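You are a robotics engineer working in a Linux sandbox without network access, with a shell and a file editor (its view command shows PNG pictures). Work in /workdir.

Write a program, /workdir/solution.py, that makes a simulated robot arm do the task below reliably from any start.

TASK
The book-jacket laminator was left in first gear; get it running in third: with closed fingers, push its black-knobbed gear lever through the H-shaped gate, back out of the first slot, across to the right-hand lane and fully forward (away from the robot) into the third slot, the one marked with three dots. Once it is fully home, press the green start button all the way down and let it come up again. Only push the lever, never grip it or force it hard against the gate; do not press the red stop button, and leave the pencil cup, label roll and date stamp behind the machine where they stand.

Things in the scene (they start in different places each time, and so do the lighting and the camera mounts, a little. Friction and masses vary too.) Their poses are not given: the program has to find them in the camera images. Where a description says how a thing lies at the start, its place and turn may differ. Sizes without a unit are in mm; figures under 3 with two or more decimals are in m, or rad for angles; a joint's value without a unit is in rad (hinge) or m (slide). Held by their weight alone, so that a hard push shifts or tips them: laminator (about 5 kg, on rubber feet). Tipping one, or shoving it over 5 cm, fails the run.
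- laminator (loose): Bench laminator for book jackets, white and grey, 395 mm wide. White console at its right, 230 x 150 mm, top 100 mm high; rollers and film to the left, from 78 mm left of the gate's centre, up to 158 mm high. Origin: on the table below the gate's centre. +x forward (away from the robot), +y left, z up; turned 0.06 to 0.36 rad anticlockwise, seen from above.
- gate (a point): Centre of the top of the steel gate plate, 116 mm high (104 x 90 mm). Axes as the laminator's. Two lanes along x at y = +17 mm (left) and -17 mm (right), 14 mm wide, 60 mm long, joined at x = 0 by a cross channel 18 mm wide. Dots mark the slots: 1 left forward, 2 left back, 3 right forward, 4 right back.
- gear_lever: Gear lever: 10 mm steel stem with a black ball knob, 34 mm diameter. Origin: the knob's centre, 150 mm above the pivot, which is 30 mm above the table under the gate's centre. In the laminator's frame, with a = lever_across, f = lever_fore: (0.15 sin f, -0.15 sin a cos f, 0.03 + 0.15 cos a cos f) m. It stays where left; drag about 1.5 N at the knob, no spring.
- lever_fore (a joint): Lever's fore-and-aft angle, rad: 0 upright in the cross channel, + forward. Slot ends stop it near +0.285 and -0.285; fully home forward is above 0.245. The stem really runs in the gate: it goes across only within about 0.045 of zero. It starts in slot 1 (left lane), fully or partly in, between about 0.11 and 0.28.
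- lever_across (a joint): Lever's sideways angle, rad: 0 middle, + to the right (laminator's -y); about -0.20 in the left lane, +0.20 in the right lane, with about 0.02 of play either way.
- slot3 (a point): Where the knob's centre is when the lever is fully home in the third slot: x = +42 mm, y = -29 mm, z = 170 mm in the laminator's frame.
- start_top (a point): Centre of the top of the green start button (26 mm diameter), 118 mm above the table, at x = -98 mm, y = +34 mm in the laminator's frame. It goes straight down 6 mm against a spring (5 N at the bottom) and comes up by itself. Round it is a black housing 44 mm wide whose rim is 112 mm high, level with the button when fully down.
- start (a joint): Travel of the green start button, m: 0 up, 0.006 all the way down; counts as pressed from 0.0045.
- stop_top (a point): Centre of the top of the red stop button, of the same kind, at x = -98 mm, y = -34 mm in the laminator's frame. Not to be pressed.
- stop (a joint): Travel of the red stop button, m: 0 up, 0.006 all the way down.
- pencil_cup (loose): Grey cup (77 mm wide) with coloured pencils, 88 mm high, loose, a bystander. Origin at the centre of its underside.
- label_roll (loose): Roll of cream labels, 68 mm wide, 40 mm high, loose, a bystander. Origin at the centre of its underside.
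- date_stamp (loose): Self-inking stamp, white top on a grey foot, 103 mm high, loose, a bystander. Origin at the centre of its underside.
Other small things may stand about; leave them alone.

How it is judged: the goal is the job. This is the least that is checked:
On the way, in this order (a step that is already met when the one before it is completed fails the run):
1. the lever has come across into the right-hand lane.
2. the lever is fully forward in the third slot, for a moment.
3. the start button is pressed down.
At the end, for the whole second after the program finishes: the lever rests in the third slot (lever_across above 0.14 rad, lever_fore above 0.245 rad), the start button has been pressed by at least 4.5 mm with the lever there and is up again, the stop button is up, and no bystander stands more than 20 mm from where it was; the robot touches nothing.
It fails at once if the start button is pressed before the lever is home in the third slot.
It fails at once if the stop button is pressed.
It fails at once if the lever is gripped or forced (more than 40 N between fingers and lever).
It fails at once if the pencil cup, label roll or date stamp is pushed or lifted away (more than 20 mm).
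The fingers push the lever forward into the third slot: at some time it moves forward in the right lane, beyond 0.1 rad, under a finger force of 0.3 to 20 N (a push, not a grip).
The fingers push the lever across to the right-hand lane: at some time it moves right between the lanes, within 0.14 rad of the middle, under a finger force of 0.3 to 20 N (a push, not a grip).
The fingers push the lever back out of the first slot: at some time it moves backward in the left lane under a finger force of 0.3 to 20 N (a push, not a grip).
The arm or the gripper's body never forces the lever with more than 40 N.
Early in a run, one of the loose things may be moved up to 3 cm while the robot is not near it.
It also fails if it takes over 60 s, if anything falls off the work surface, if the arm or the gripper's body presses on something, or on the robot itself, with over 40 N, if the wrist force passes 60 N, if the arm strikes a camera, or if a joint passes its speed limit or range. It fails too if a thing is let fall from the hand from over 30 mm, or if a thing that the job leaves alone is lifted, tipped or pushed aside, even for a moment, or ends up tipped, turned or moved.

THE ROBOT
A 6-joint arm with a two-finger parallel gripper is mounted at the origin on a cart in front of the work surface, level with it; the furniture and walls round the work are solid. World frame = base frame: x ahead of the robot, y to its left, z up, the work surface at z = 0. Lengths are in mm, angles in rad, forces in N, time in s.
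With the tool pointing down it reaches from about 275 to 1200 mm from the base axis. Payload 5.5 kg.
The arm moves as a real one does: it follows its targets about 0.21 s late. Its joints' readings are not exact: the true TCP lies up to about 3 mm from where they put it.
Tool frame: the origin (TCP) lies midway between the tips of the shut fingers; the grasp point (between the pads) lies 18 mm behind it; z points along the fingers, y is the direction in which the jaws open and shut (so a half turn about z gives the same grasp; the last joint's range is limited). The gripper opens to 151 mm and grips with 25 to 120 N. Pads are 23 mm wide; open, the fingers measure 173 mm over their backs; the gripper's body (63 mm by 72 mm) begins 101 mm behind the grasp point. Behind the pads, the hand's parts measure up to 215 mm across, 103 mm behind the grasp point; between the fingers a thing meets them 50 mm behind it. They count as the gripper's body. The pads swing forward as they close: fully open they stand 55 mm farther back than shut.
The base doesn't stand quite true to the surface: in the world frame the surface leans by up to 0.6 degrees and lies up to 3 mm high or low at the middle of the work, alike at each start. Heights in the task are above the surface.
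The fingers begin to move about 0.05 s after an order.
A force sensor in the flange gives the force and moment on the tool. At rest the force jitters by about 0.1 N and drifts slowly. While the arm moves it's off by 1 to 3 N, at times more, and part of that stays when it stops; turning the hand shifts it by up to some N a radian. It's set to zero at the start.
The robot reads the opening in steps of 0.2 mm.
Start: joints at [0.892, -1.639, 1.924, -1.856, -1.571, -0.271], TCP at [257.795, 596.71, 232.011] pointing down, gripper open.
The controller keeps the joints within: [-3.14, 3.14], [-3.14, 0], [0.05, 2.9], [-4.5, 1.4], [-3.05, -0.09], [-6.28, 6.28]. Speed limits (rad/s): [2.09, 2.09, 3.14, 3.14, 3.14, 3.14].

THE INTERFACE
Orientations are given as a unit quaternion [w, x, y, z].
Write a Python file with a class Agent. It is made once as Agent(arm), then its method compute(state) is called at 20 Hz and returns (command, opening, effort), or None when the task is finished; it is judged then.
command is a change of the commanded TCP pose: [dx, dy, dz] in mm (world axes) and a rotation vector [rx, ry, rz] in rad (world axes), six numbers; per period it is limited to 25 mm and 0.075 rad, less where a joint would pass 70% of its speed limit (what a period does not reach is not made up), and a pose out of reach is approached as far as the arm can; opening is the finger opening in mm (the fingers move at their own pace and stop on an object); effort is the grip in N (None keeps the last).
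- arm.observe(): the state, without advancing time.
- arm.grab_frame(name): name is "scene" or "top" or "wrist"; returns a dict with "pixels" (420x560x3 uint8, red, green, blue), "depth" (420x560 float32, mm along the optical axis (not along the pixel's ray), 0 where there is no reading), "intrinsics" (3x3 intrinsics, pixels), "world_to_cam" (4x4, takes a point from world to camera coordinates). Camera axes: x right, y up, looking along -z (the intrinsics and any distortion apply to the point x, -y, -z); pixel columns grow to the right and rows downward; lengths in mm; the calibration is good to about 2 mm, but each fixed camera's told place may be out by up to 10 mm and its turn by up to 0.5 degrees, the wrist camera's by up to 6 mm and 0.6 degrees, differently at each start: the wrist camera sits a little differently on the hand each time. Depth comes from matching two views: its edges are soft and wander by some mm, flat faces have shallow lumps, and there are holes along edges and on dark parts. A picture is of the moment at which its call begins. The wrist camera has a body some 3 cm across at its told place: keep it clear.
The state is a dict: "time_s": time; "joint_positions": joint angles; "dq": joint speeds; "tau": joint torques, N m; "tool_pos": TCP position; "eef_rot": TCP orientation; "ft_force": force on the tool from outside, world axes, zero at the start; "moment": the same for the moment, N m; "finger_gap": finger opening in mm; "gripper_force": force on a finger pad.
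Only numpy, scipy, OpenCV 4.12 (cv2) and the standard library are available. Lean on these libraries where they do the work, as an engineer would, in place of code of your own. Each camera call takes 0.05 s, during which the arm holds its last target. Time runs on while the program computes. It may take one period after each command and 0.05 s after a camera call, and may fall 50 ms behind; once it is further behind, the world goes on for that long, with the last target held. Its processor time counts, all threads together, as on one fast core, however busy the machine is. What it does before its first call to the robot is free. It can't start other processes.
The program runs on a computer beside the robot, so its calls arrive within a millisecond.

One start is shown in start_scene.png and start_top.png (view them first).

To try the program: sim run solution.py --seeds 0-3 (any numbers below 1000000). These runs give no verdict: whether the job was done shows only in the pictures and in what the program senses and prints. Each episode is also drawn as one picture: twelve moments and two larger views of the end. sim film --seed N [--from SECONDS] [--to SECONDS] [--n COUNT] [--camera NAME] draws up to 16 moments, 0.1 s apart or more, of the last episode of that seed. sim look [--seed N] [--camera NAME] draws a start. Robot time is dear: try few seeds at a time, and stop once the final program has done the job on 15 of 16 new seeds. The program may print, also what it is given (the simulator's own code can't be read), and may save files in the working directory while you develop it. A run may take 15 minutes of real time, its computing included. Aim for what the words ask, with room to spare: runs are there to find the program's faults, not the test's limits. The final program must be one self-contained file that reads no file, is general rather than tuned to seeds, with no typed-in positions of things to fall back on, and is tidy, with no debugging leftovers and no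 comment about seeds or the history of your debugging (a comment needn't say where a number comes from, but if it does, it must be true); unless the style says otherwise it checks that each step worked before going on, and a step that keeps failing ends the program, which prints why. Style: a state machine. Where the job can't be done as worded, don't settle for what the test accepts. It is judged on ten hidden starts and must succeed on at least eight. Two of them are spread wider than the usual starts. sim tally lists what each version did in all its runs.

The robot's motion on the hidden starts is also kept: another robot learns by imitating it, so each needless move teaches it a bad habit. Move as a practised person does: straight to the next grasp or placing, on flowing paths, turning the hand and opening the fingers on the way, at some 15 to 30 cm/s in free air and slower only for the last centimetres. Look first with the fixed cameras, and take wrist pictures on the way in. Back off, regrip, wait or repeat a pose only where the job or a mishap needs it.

View /workdir/start_scene.png

View /workdir/start_top.png

```bash
cd /workdir; ls -la; sim --help; sim run --help; sim look --help; sim film --help; python3 -c "import numpy,scipy,cv2;print(numpy.__version__,scipy.__version__,cv2.__version__)"; nproc
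```

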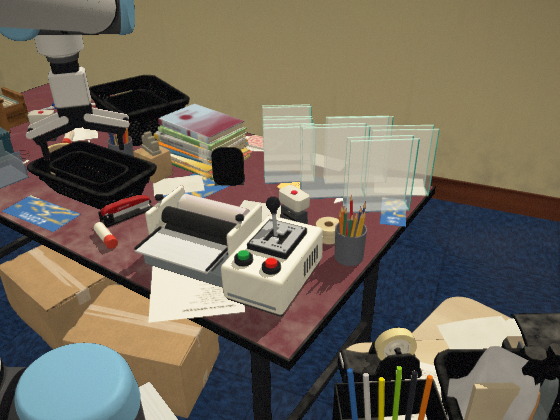

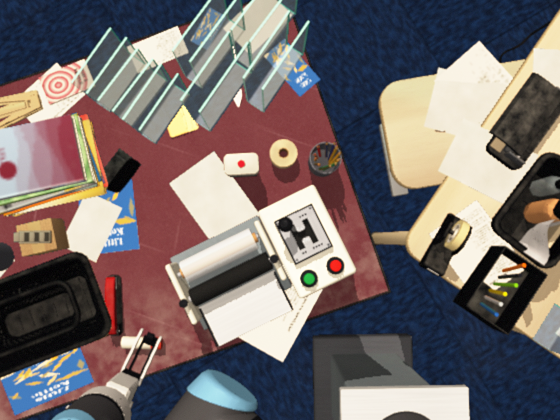

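```text
total 780
drwxr-xr-x  3 agent agent   4096 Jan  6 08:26 .
drwxr-xr-x 23 root  root    4096 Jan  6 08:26 ..
drwxr-xr-x  2 agent agent   4096 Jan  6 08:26 pics
-rw-r--r--  1 agent agent 395238 Jan  1  1970 start_scene.png
-rw-r--r--  1 agent agent 385553 Jan  1  1970 start_top.png
usage: sim [-h] {run,look,film,tally} ...

positional arguments:
  {run,look,film,tally}

options:
  -h, --help            show this help message and exit
usage: sim run [-h] [--seeds SEEDS] [--film] program

positional arguments:
  program

options:
  -h, --help     show this help message and exit
  --seeds SEEDS
  --film
usage: sim look [-h] [--seed SEED] [--camera CAMERA]

options:
  -h, --help       show this help message and exit
  --seed SEED
  --camera CAMERA
usage: sim film [-h] [--seed SEED] [--from START] [--to STOP] [--n N]
                [--camera CAMERA]

options:
  -h, --help       show this help message and exit
  --seed SEED
  --from START
  --to STOP
  --n N
  --camera CAMERA
2.3.5 1.16.1 4.12.0
4
```

```bash
cd /workdir; mkdir -p dev data; cat > dev/cap.py <<'E'
import numpy as np, pickle, time, os
class Agent:
    def __init__(s, arm): s.arm=arm
    def compute(s, st):
        d={n:s.arm.grab_frame(n) for n in ("scene","top","wrist")}
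        d['state']=st
        i=len(os.listdir('/workdir/data'))
        pickle.dump(d,open(f'/workdir/data/cap_{time.time_ns()}_{os.getpid()}.pkl','wb'))
        print(st)
        for n in ("scene","top","wrist"): print(n,d[n].keys(),d[n]['intrinsics'],np.linalg.inv(d[n]['world_to_cam']).round(3))
        return None
E
time sim run dev/cap.py --seeds 0-5 | head -120; ls -la data pics
```

```text
seed 0: ran (1.45 s)
  peaks (forces smoothed over 0.04 s; joint_speed as a share of its limit): {'wrist_N': 0.06, 'joint_speed': 0.0}
  printed:
    {'time_s': 0.0, 'joint_positions': array([ 0.89199232, -1.63870401,  1.92421427, -1.85629719, -1.57080003,
           -0.27101972]), 'dq': array([ 5.92322225e-04, -1.12807397e-04, -2.56254363e-04, -9.05912963e-04,
            5.75771587e-05, -3.54018800e-04]), 'tau': array([ 9.25223759e-02, -4.10327117e+01, -4.70237575e+01, -4.53332277e+00,
           -1.90788376e-02,  1.09701194e-02]), 'tool_pos': array([257.7940697 , 596.70042794, 232.00351755]), 'eef_rot': array([ 3.19738434e-06,  8.35636365e-01,  5.49283047e-01, -3.90871679e-06]), 'ft_force': array([0., 0., 0.]), 'moment': array([-3.70279609e-05, -5.20995240e-04,  3.15155439e-04]), 'gripper_force': 0.0, 'finger_gap': 150.752}
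    scene dict_keys(['pixels', 'depth', 'intrinsics', 'world_to_cam']) [[553.14414009   0.         284.43761272]
     [  0.         553.14414009 209.6294787 ]
     [  0.           0.           1.        ]] [[ 7.80000e-01  3.60000e-01 -5.12000e-01 -9.49880e+01]
     [-6.25000e-01  4.03000e-01 -6.69000e-01 -5.79476e+02]
     [-3.50000e-02  8.42000e-01  5.39000e-01  8.46907e+02]
     [ 0.00000e+00  0.00000e+00  0.00000e+00  1.00000e+00]]
    top dict_keys(['pixels', 'depth', 'intrinsics', 'world_to_cam']) [[567.98031492   0.         274.17191717]
     [  0.         567.98031492 208.88323286]
     [  0.           0.           1.        ]] [[-0.000000e+00  9.980000e-01 -6.500000e-02  5.325960e+02]
     [-1.000000e+00 -1.000000e-03 -7.000000e-03  3.395570e+02]
     [-7.000000e-03  6.500000e-02  9.980000e-01  1.435807e+03]
     [ 0.000000e+00  0.000000e+00  0.000000e+00  1.000000e+00]]
    wrist dict_keys(['pixels', 'depth', 'intrinsics', 'world_to_cam']) [[295.52042531   0.         280.56454331]
     [  0.         295.52042531 213.13723633]
     [  0.           0.           1.        ]] [[ 9.18000e-01  3.78000e-01  1.20000e-01  3.10672e+02]
     [-3.97000e-01  8.74000e-01  2.79000e-01  6.62470e+02]
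     [ 1.00000e-03 -3.04000e-01  9.53000e-01  4.55277e+02]
     [ 0.00000e+00  0.00000e+00  0.00000e+00  1.00000e+00]]
seed 1: ran (1.45 s)
  peaks (forces smoothed over 0.04 s; joint_speed as a share of its limit): {'wrist_N': 0.06, 'joint_speed': 0.0}
  printed:
    {'time_s': 0.0, 'joint_positions': array([ 0.89200156, -1.63869554,  1.92420138, -1.85630638, -1.57079742,
           -0.27099529]), 'dq': array([-1.82384186e-05,  3.17595275e-04, -1.26032303e-04, -5.75195556e-04,
            1.75657685e-03,  4.16368520e-04]), 'tau': array([ 9.85072444e-02, -4.10689022e+01, -4.70100979e+01, -4.52922416e+00,
            1.14187201e-02,  2.56314103e-02]), 'tool_pos': array([257.79485884, 596.71228131, 232.00792263]), 'eef_rot': array([-1.24104057e-07,  8.35640538e-01,  5.49276698e-01,  2.17265243e-06]), 'ft_force': array([0., 0., 0.]), 'moment': array([0.00603863, 0.00402552, 0.00227542]), 'gripper_force': 0.0, 'finger_gap': 150.752}
    scene dict_keys(['pixels', 'depth', 'intrinsics', 'world_to_cam']) [[553.14414009   0.         284.43761272]
     [  0.         553.14414009 209.6294787 ]
     [  0.           0.           1.        ]] [[ 7.86000e-01  3.36000e-01 -5.19000e-01 -7.70850e+01]
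     [-6.18000e-01  4.17000e-01 -6.66000e-01 -5.59914e+02]
     [-8.00000e-03  8.44000e-01  5.36000e-01  8.45924e+02]
     [ 0.00000e+00  0.00000e+00  0.00000e+00  1.00000e+00]]
    top dict_keys(['pixels', 'depth', 'intrinsics', 'world_to_cam']) [[567.98031492   0.         274.17191717]
     [  0.         567.98031492 208.88323286]
     [  0.           0.           1.        ]] [[-1.900000e-02  9.990000e-01 -4.100000e-02  5.274340e+02]
     [-1.000000e+00 -1.900000e-02 -4.000000e-03  3.304390e+02]
     [-5.000000e-03  4.000000e-02  9.990000e-01  1.428067e+03]
     [ 0.000000e+00  0.000000e+00  0.000000e+00  1.000000e+00]]
    wrist dict_keys(['pixels', 'depth', 'intrinsics', 'world_to_cam']) [[295.52042531   0.         280.56454331]
     [  0.         295.52042531 213.13723633]
     [  0.           0.           1.        ]] [[ 9.18000e-01  3.78000e-01  1.20000e-01  3.10672e+02]
     [-3.97000e-01  8.74000e-01  2.79000e-01  6.62470e+02]
     [ 1.00000e-03 -3.04000e-01  9.53000e-01  4.55277e+02]
     [ 0.00000e+00  0.00000e+00  0.00000e+00  1.00000e+00]]
seed 2: ran (1.61 s, 0.16 s of it while the program computed)
  peaks (forces smoothed over 0.04 s; joint_speed as a share of its limit): {'wrist_N': 0.06, 'joint_speed': 0.0}
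  printed:
    {'time_s': 0.0, 'joint_positions': array([ 0.89201399, -1.63869523,  1.92420732, -1.85629805, -1.57080747,
           -0.27098788]), 'dq': array([-0.00012834, -0.00023366,  0.00118939, -0.00021989,  0.00132876,
           -0.00100324]), 'tau': array([ 9.26215215e-02, -4.10932298e+01, -4.70248360e+01, -4.53387296e+00,
           -1.65745790e-02, -1.99496108e-02]), 'tool_pos': array([257.78639467, 596.70779175, 232.00275697]), 'eef_rot': array([ 6.88924233e-06,  8.35639159e-01,  5.49278797e-01, -3.23810272e-06]), 'ft_force': array([0., 0., 0.]), 'moment': array([-9.26998384e-05,  8.77281167e-04,  6.61551984e-04]), 'gripper_force': 0.0, 'finger_gap': 150.752}
    scene dict_keys(['pixels', 'depth', 'intrinsics', 'world_to_cam']) [[553.14414009   0.         284.43761272]
     [  0.         553.14414009 209.6294787 ]
     [  0.           0.           1.        ]] [[ 7.89000e-01  3.34000e-01 -5.15000e-01 -1.00940e+02]
     [-6.14000e-01  4.26000e-01 -6.65000e-01 -5.76591e+02]
     [-3.00000e-03  8.41000e-01  5.41000e-01  8.51551e+02]
     [ 0.00000e+00  0.00000e+00  0.00000e+00  1.00000e+00]]
    top dict_keys(['pixels', 'depth', 'intrinsics', 'world_to_cam']) [[567.98031492   0.         274.17191717]
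     [  0.         567.98031492 208.88323286]
     [  0.           0.           1.        ]] [[-3.000000e-02  9.970000e-01 -6.400000e-02  5.171760e+02]
     [-9.990000e-01 -3.100000e-02 -1.200000e-02  3.207300e+02]
     [-1.400000e-02  6.400000e-02  9.980000e-01  1.461316e+03]
     [ 0.000000e+00  0.000000e+00  0.000000e+00  1.000000e+00]]
    wrist dict_keys(['pixels', 'depth', 'intrinsics', 'world_to_cam']) [[295.52042531   0.         280.56454331]
     [  0.         295.52042531 213.13723633]
     [  0.           0.           1.        ]] [[ 9.18000e-01  3.78000e-01  1.20000e-01  3.10673e+02]
     [-3.97000e-01  8.74000e-01  2.79000e-01  6.62470e+02]
     [ 1.00000e-03 -3.04000e-01  9.53000e-01  4.55276e+02]
     [ 0.00000e+00  0.00000e+00  0.00000e+00  1.00000e+00]]
seed 3: ran (1.45 s)
  peaks (forces smoothed over 0.04 s; joint_speed as a share of its limit): {'wrist_N': 0.06, 'joint_speed': 0.0}
  printed:
    {'time_s': 0.0, 'joint_positions': array([ 0.89200503, -1.63869689,  1.9241981 , -1.8562991 , -1.57078499,
           -0.27100016]), 'dq': array([-2.73745412e-04,  6.03097261e-04,  7.24550088e-04, -4.41347992e-05,
            6.19351205e-04, -7.95894216e-04]), 'tau': array([ 6.95223647e-02, -4.11341026e+01, -4.70310536e+01, -4.50290998e+00,
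           -3.55106882e-03, -4.02716857e-03]), 'tool_pos': array([257.7882027 , 596.71541089, 232.01008552]), 'eef_rot': array([-5.63755064e-06,  8.35638247e-01,  5.49280183e-01, -9.89329606e-07]), 'ft_force': array([0., 0., 0.]), 'moment': array([-0.00475388,  0.00074459,  0.003624  ]), 'gripper_force': 0.0, 'finger_gap': 150.752}
    scene dict_keys(['pixels', 'depth', 'intrinsics', 'world_to_cam']) [[553.14414009   0.         284.43761272]
     [  0.         553.14414009 209.6294787 ]
     [  0.           0.           1.        ]] [[ 8.06000e-01  3.05000e-01 -5.08000e-01 -9.00900e+01]
     [-5.92000e-01  4.44000e-01 -6.72000e-01 -5.64049e+02]
     [ 2.00000e-02  8.42000e-01  5.39000e-01  8.56219e+02]
     [ 0.00000e+00  0.00000e+00  0.00000e+00  1.00000e+00]]
    top dict_keys(['pixels', 'depth', 'intrinsics', 'world_to_cam']) [[567.98031492   0.         274.17191717]
     [  0.         567.98031492 208.88323286]
     [  0.           0.           1.        ]] [[-1.200000e-02  9.990000e-01 -4.800000e-02  5.319680e+02]
     [-1.000000e+00 -1.300000e-02 -8.000000e-03  3.206020e+02]
     [-9.000000e-03  4.800000e-02  9.990000e-01  1.455404e+03]
     [ 0.000000e+00  0.000000e+00  0.000000e+00  1.000000e+00]]
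    wrist dict_keys(['pixels', 'depth', 'intrinsics', 'world_to_cam']) [[295.52042531   0.         280.56454331]
     [  0.         295.52042531 213.13723633]
     [  0.           0.           1.        ]] [[ 9.18000e-01  3.78000e-01  1.20000e-01  3.10672e+02]
     [-3.97000e-01  8.74000e-01  2.79000e-01  6.62470e+02]
     [ 1.00000e-03 -3.04000e-01  9.53000e-01  4.55277e+02]
     [ 0.00000e+00  0.00000e+00  0.00000e+00  1.00000e+00]]
seed 4: ran (1.45 s)
  peaks (forces smoothed over 0.04 s; joint_speed as a share of its limit): {'wrist_N': 0.06, 'joint_speed': 0.0}
  printed:
    {'time_s': 0.0, 'joint_positions': array([ 0.89200374, -1.63869515,  1.92420472, -1.85629169, -1.57079549,
           -0.27100079]), 'dq': array([ 5.43132681e-05,  3.71029040e-04,  3.76790727e-04, -9.32557058e-04,
            3.86260738e-04, -1.43996155e-04]), 'tau': array([ 8.78084164e-02, -4.11146434e+01, -4.70311772e+01, -4.52292838e+00,
           -4.12564039e-02, -1.51719682e-02]), 'tool_pos': array([257.78811296, 596.70731688, 232.00369068]), 'eef_rot': array([ 1.77117470e-06,  8.35638431e-01,  5.49279904e-01, -6.88697419e-06]), 'ft_force': array([0., 0., 0.]), 'moment': array([ 0.0008433 , -0.00157725,  0.00738077]), 'gripper_force': 0.0, 'finger_gap': 150.752}
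    scene dict_keys(['pixels', 'depth', 'intrinsics', 'world_to_cam']) [[553.14414009   0.         284.43761272]
     [  0.         553.14414009 209.6294787 ]
     [  0.           0.           1.        ]] [[ 7.87000e-01  3.47000e-01 -5.10000e-01 -8.40450e+01]
     [-6.17000e-01  4.40000e-01 -6.53000e-01 -5.54573e+02]
     [-2.00000e-03  8.28000e-01  5.60000e-01  8.71195e+02]
     [ 0.00000e+00  0.00000e+00  0.00000e+00  1.00000e+00]]
    top dict_keys(['pixels', 'depth', 'intrinsics', 'world_to_cam']) [[567.98031492   0.         274.17191717]
     [  0.         567.98031492 208.88323286]
     [  0.           0.           1.        ]] [[-3.600000e-02  9.970000e-01 -6.700000e-02  5.304500e+02]
     [-9.990000e-01 -3.600000e-02 -0.000000e+00  3.281070e+02]
     [-2.000000e-03  6.700000e-02  9.980000e-01  1.422901e+03]
     [ 0.000000e+00  0.000000e+00  0.000000e+00  1.000000e+00]]
    wrist dict_keys(['pixels', 'depth', 'intrinsics', 'world_to_cam']) [[295.52042531   0.         280.56454331]
data:
total 28976
drwxr-xr-x 2 agent agent    4096 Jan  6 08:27 .
drwxr-xr-x 5 agent agent    4096 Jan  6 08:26 ..
-rw-r--r-- 1 agent agent 4941166 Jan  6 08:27 cap_1799224028104743359_905.pkl
-rw-r--r-- 1 agent agent 4941166 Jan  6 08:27 cap_1799224029864976166_903.pkl
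-rw-r--r-- 1 agent agent 4941166 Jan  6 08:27 cap_1799224030111068830_907.pkl
-rw-r--r-- 1 agent agent 4941166 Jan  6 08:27 cap_1799224030153627280_904.pkl
-rw-r--r-- 1 agent agent 4941166 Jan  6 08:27 cap_1799224035614777656_939.pkl
-rw-r--r-- 1 agent agent 4941166 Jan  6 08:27 cap_1799224037725770576_942.pkl

pics:
total 8
drwxr-xr-x 2 agent agent 4096 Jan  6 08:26 .
drwxr-xr-x 5 agent agent 4096 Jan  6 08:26 ..

real	0m38.544s
user	0m0.036s
sys	0m0.010s
```

```bash
cd /workdir; cat > dev/v1.py <<'E'
import pickle,glob,numpy as np,cv2
def cloud(f):
    K=f['intrinsics'];d=f['depth'];v,u=np.indices(d.shape)
    p=np.stack([(u-K[0,2])/K[0,0]*d,-(v-K[1,2])/K[1,1]*d,-d],-1)
    T=np.linalg.inv(f['world_to_cam']);return p@T[:3,:3].T+T[:3,3]
fs=sorted(glob.glob('data/cap*'))
D=[pickle.load(open(f,'rb')) for f in fs]
if __name__=='__main__':
  rows=[]
  for d in D:
    f=d['top'];P=cloud(f);z=np.clip(P[...,2]/200*255,0,255).astype('u1');z=cv2.applyColorMap(z,cv2.COLORMAP_JET);z[f['depth']==0]=0
    rows.append(np.hstack([f['pixels'][...,::-1],z,d['scene']['pixels'][...,::-1]]))
  cv2.imwrite('pics/a.png',np.vstack(rows[:3]));cv2.imwrite('pics/b.png',np.vstack(rows[3:]))
  cv2.imwrite('pics/w.png',D[0]['wrist']['pixels'][...,::-1])
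E
python3 dev/v1.py
```

View /workdir/pics/a.png

View /workdir/pics/b.png

View /workdir/pics/w.png

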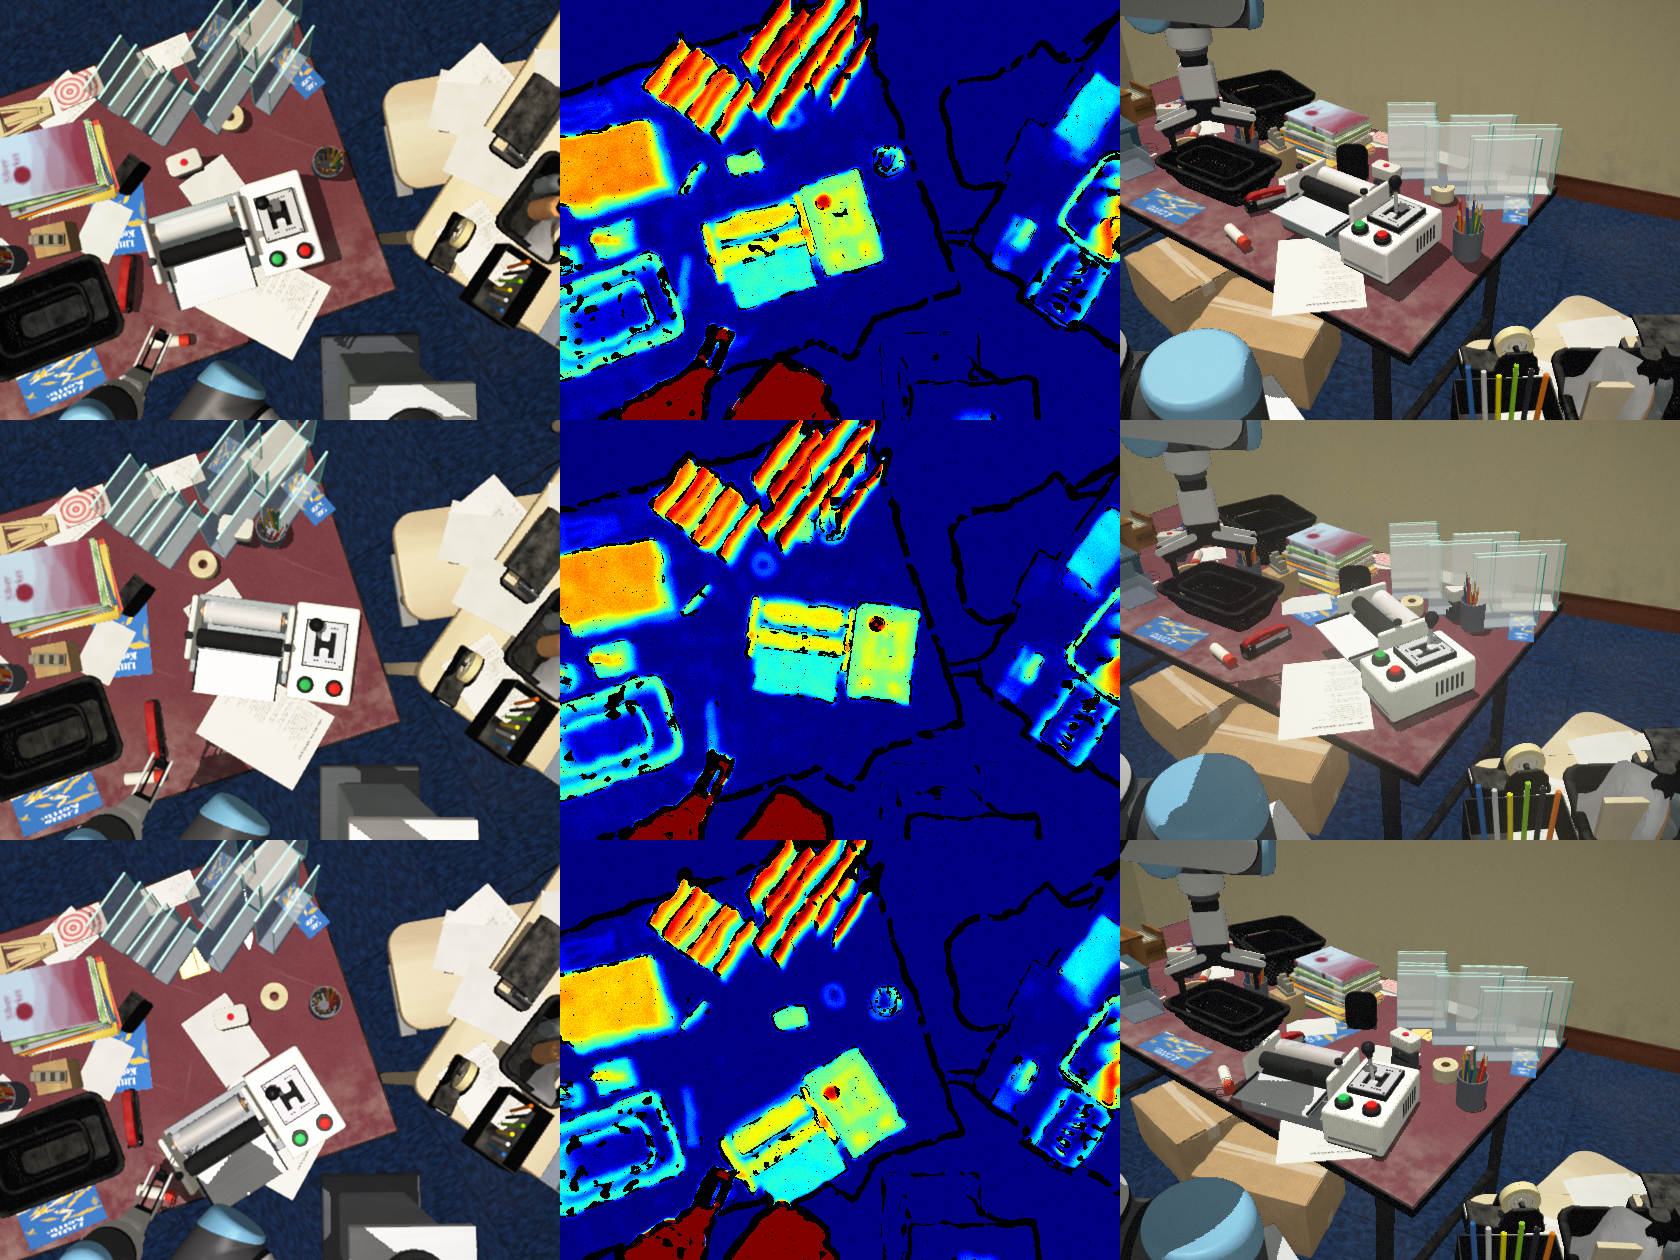

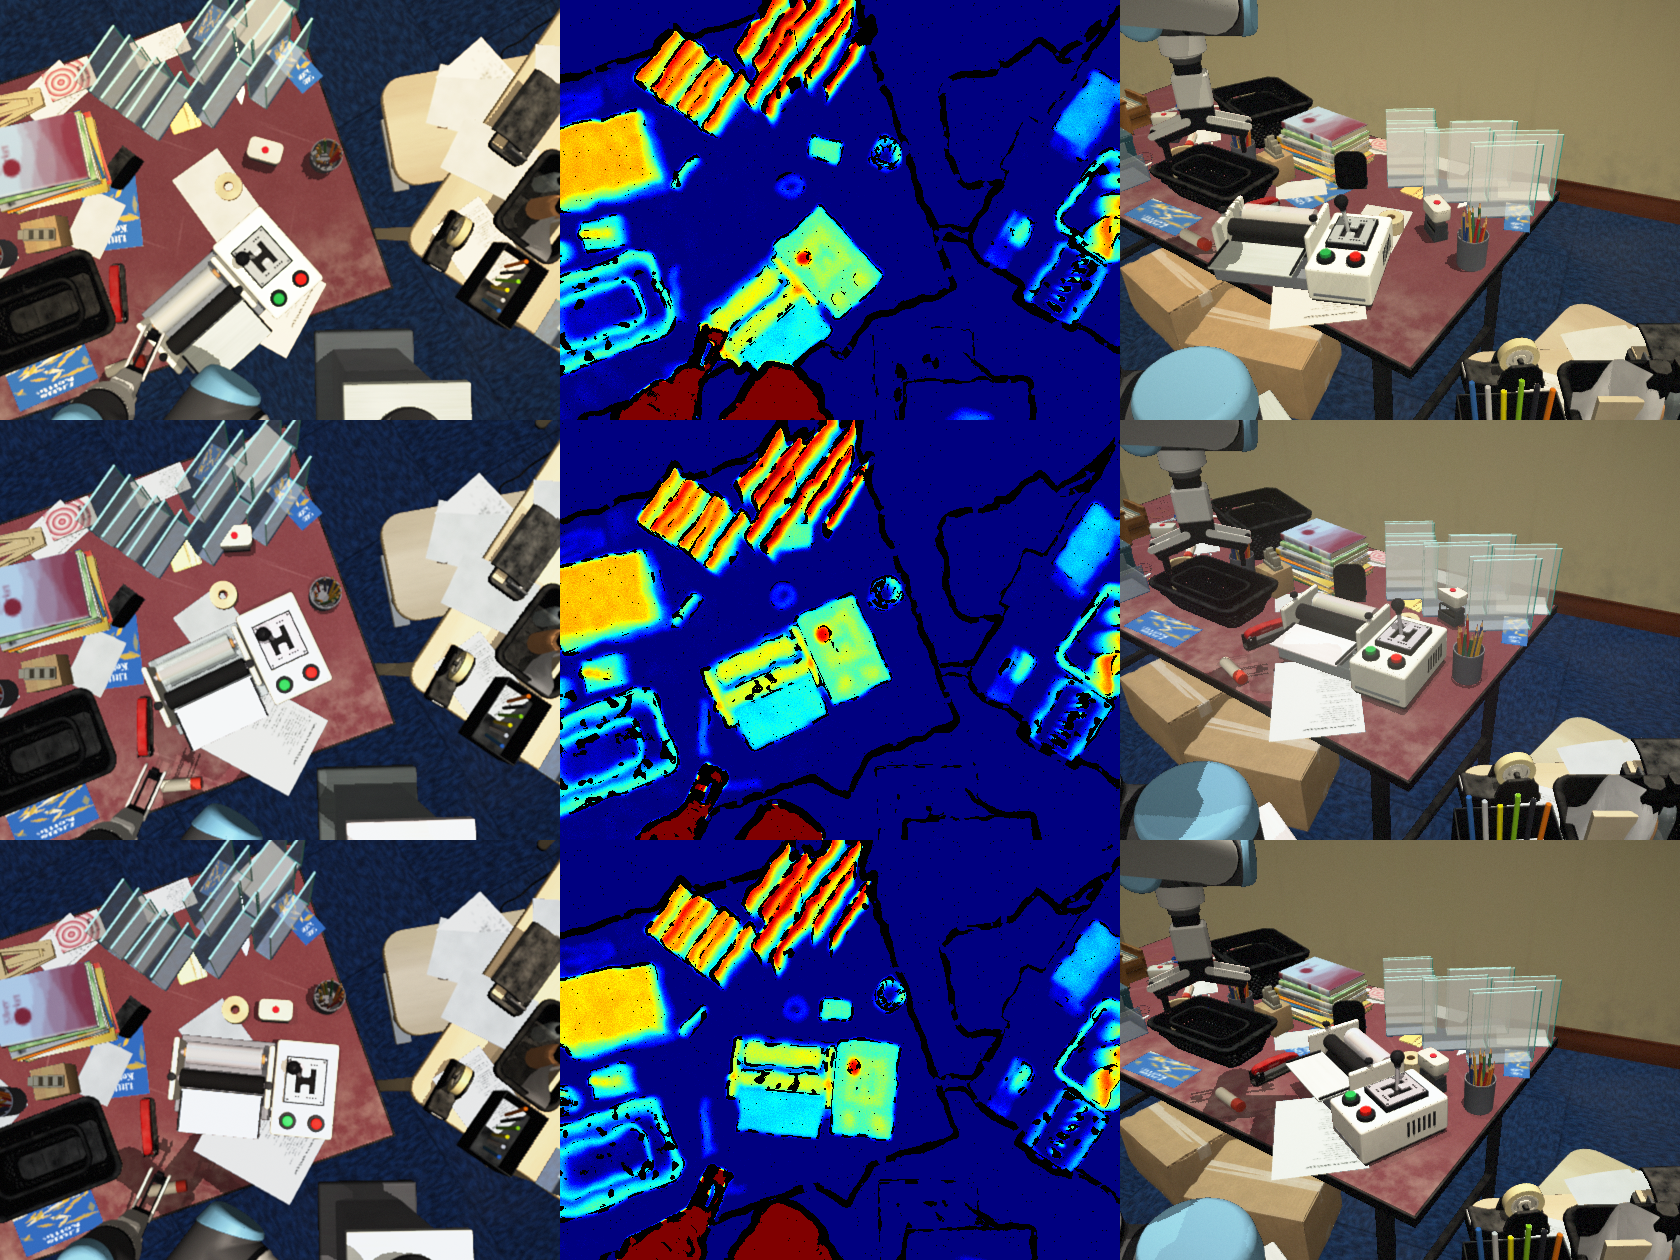

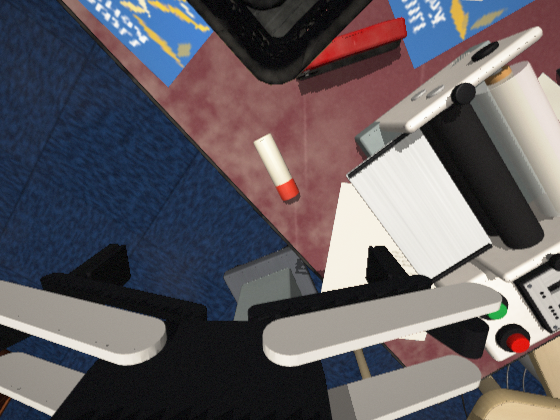

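```bash
cd /workdir; cat > dev/exp.py <<'E'
import numpy as np, pickle, time, os, cv2
from scipy.spatial.transform import Rotation as R
def cloud(f):
    K=f['intrinsics'];d=f['depth'];v,u=np.indices(d.shape)
    p=np.stack([(u-K[0,2])/K[0,0]*d,-(v-K[1,2])/K[1,1]*d,-d],-1)
    T=np.linalg.inv(f['world_to_cam']);return p@T[:3,:3].T+T[:3,3]
def coarse(f):
    P=cloud(f);c=f['pixels'].astype(int);ok=(f['depth']>0)&(abs(P[...,2]-115)<25)
    def bl(m):
        n,l,s,_=cv2.connectedComponentsWithStats((m&ok).astype('u1'))
        return [np.median(P[l==i],0) for i in range(1,n) if 40<s[i,4]<200]
    G=bl((c[...,1]>1.5*c[...,0])&(c[...,1]>1.3*c[...,2])&(c[...,1]>60));Rr=bl((c[...,0]>2.2*c[...,1])&(c[...,0]>2.2*c[...,2])&(c[...,0]>80))
    g,r=min(((g,r) for g in G for r in Rr),key=lambda p:abs(np.linalg.norm(p[0]-p[1])-68))
    y=g-r;yaw=np.arctan2(y[1],y[0])-np.pi/2
    o=(g+r)/2+98*np.array([np.cos(yaw),np.sin(yaw),0]);o[2]=0
    return o,yaw
class Agent:
    def __init__(s, arm): s.arm=arm; s.g=s.run(); s.log=[]
    def compute(s, st):
        s.st=st
        return next(s.g,None)
    def go(s,p,yaw,T):
        p0,y0=s.p.copy(),s.yaw;n=int(T*20)
        for i in range(1,n+9):
            t=min(i/n,1);k=t*t*(3-2*t);q=p0+k*(p-p0);y=y0+k*(yaw-y0)
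            c=np.r_[q-s.p,0,0,y-s.yaw];s.p,s.yaw=q,y
            yield c,0,25
    def snap(s,names=("scene","top","wrist")):
        d={n:s.arm.grab_frame(n) for n in names};d['state']=s.arm.observe();s.log.append(d)
    def run(s):
        s.p=s.st['tool_pos'].copy();m=R.from_quat(s.st['eef_rot'],scalar_first=True).as_matrix();s.yaw=np.arctan2(m[1,0],m[0,0])
        s.snap();o,yaw=coarse(s.log[0]['top']);print(o,yaw)
        W=lambda *p:o+R.from_rotvec([0,0,yaw]).apply(p)
        yield from s.go(s.p+[0,0,60],s.yaw,.5)
        yield from s.go(W(40,120,280),yaw+np.pi/2,2);s.snap()
        yield from s.go(W(85,30,230),yaw+np.pi/2,1);s.snap()
        yield from s.go(W(28,30,215),yaw+np.pi/2,1);s.snap()
        yield from s.go(W(-90,0,150+70),yaw+np.pi/2,1);s.snap()
        yield from s.go(W(-40,0,240),yaw,2);s.snap()
        yield from s.go(W(85,30,230),yaw,1);s.snap()
        pickle.dump((o,yaw,s.log),open(f'/workdir/data/exp_{int(o[0])}.pkl','wb'))
E
sim run dev/exp.py --seeds 0-1; ls data pics
cat > dev/v2.py <<'E'
import pickle,glob,numpy as np,cv2,sys
sys.path.insert(0,'dev')
from exp import cloud
o,yaw,L=pickle.load(open(sorted(glob.glob('data/exp*'))[0],'rb'))
rows=[]
for d in L[1:]:
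    f=d['wrist'];P=cloud(f);z=np.clip((P[...,2]-50)/300*255,0,255).astype('u1');z=cv2.applyColorMap(z,cv2.COLORMAP_JET);z[f['depth']==0]=0
    rows.append(np.hstack([f['pixels'][...,::-1],z,d['scene']['pixels'][...,::-1]]));print(d['state']['finger_gap'],d['state']['ft_force'],d['state']['tool_pos'],d['state']['joint_positions'])
cv2.imwrite('pics/a.png',np.vstack(rows[:3]));cv2.imwrite('pics/b.png',np.vstack(rows[3:]))
E
python3 dev/v2.py
```

View /workdir/pics/a.png

View /workdir/pics/b.png

```text
seed 0: ran (13.82 s, 0.17 s of it while the program computed)
  peaks (forces smoothed over 0.04 s; joint_speed as a share of its limit): {'wrist_N': 1.11, 'joint_speed': 0.36}
  printed:
    [582.59329928 232.4753467    0.        ] -0.12185731870737215
seed 1: ran (13.82 s, 0.17 s of it while the program computed)
  peaks (forces smoothed over 0.04 s; joint_speed as a share of its limit): {'wrist_N': 1.1, 'joint_speed': 0.38}
  printed:
    [471.99687531 367.49572521   0.        ] 0.6972471697538585
seed 0 drawn, picture: /workdir/pics/film_8_0.png
seed 1 drawn, picture: /workdir/pics/film_8_1.png
2 run
data:
cap_1799224028104743359_905.pkl
cap_1799224029864976166_903.pkl
cap_1799224030111068830_907.pkl
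cap_1799224030153627280_904.pkl
cap_1799224035614777656_939.pkl
cap_1799224037725770576_942.pkl
exp_471.pkl
exp_582.pkl

pics:
a.png
b.png
film_8_0.png
film_8_1.png
w.png
0.0 [ 2.24913224  6.77606027 -0.43519224] [425.55926687 485.20409827 279.99847423] [ 0.5778012  -1.66642126  1.86284404 -1.76720746 -1.57078285 -1.68992656]
-0.0 [2.29802771 6.52658504 0.74044597] [517.8180576  445.10931634 230.03827895] [ 0.45236812 -1.58156261  1.87317907 -1.86240249 -1.57079325 -1.81566036]
0.0 [2.96796974 6.57742025 0.11310617] [474.23647226 408.50818375 215.0146421 ] [ 0.42937074 -1.67198406  1.98548024 -1.88429902 -1.57078885 -1.83868045]
0.0 [2.60005017 6.46170575 0.2879479 ] [403.07207061 309.79337681 220.00157232] [ 0.30595448 -1.89509052  2.14692978 -1.82264109 -1.57079674 -1.96207724]
0.0 [-2.52124592 -1.17179673 -0.11385613] [441.33289169 341.8001848  240.00524974] [ 0.34199816 -1.80775813  2.05024301 -1.81330704 -1.5708078  -0.35570673]
-0.0 [-2.91408197 -1.13172767  0.53445858] [517.83880389 444.97207553 230.02403108] [ 0.45217378 -1.58170073  1.87334972 -1.86247224 -1.57080374 -0.24508342]
```

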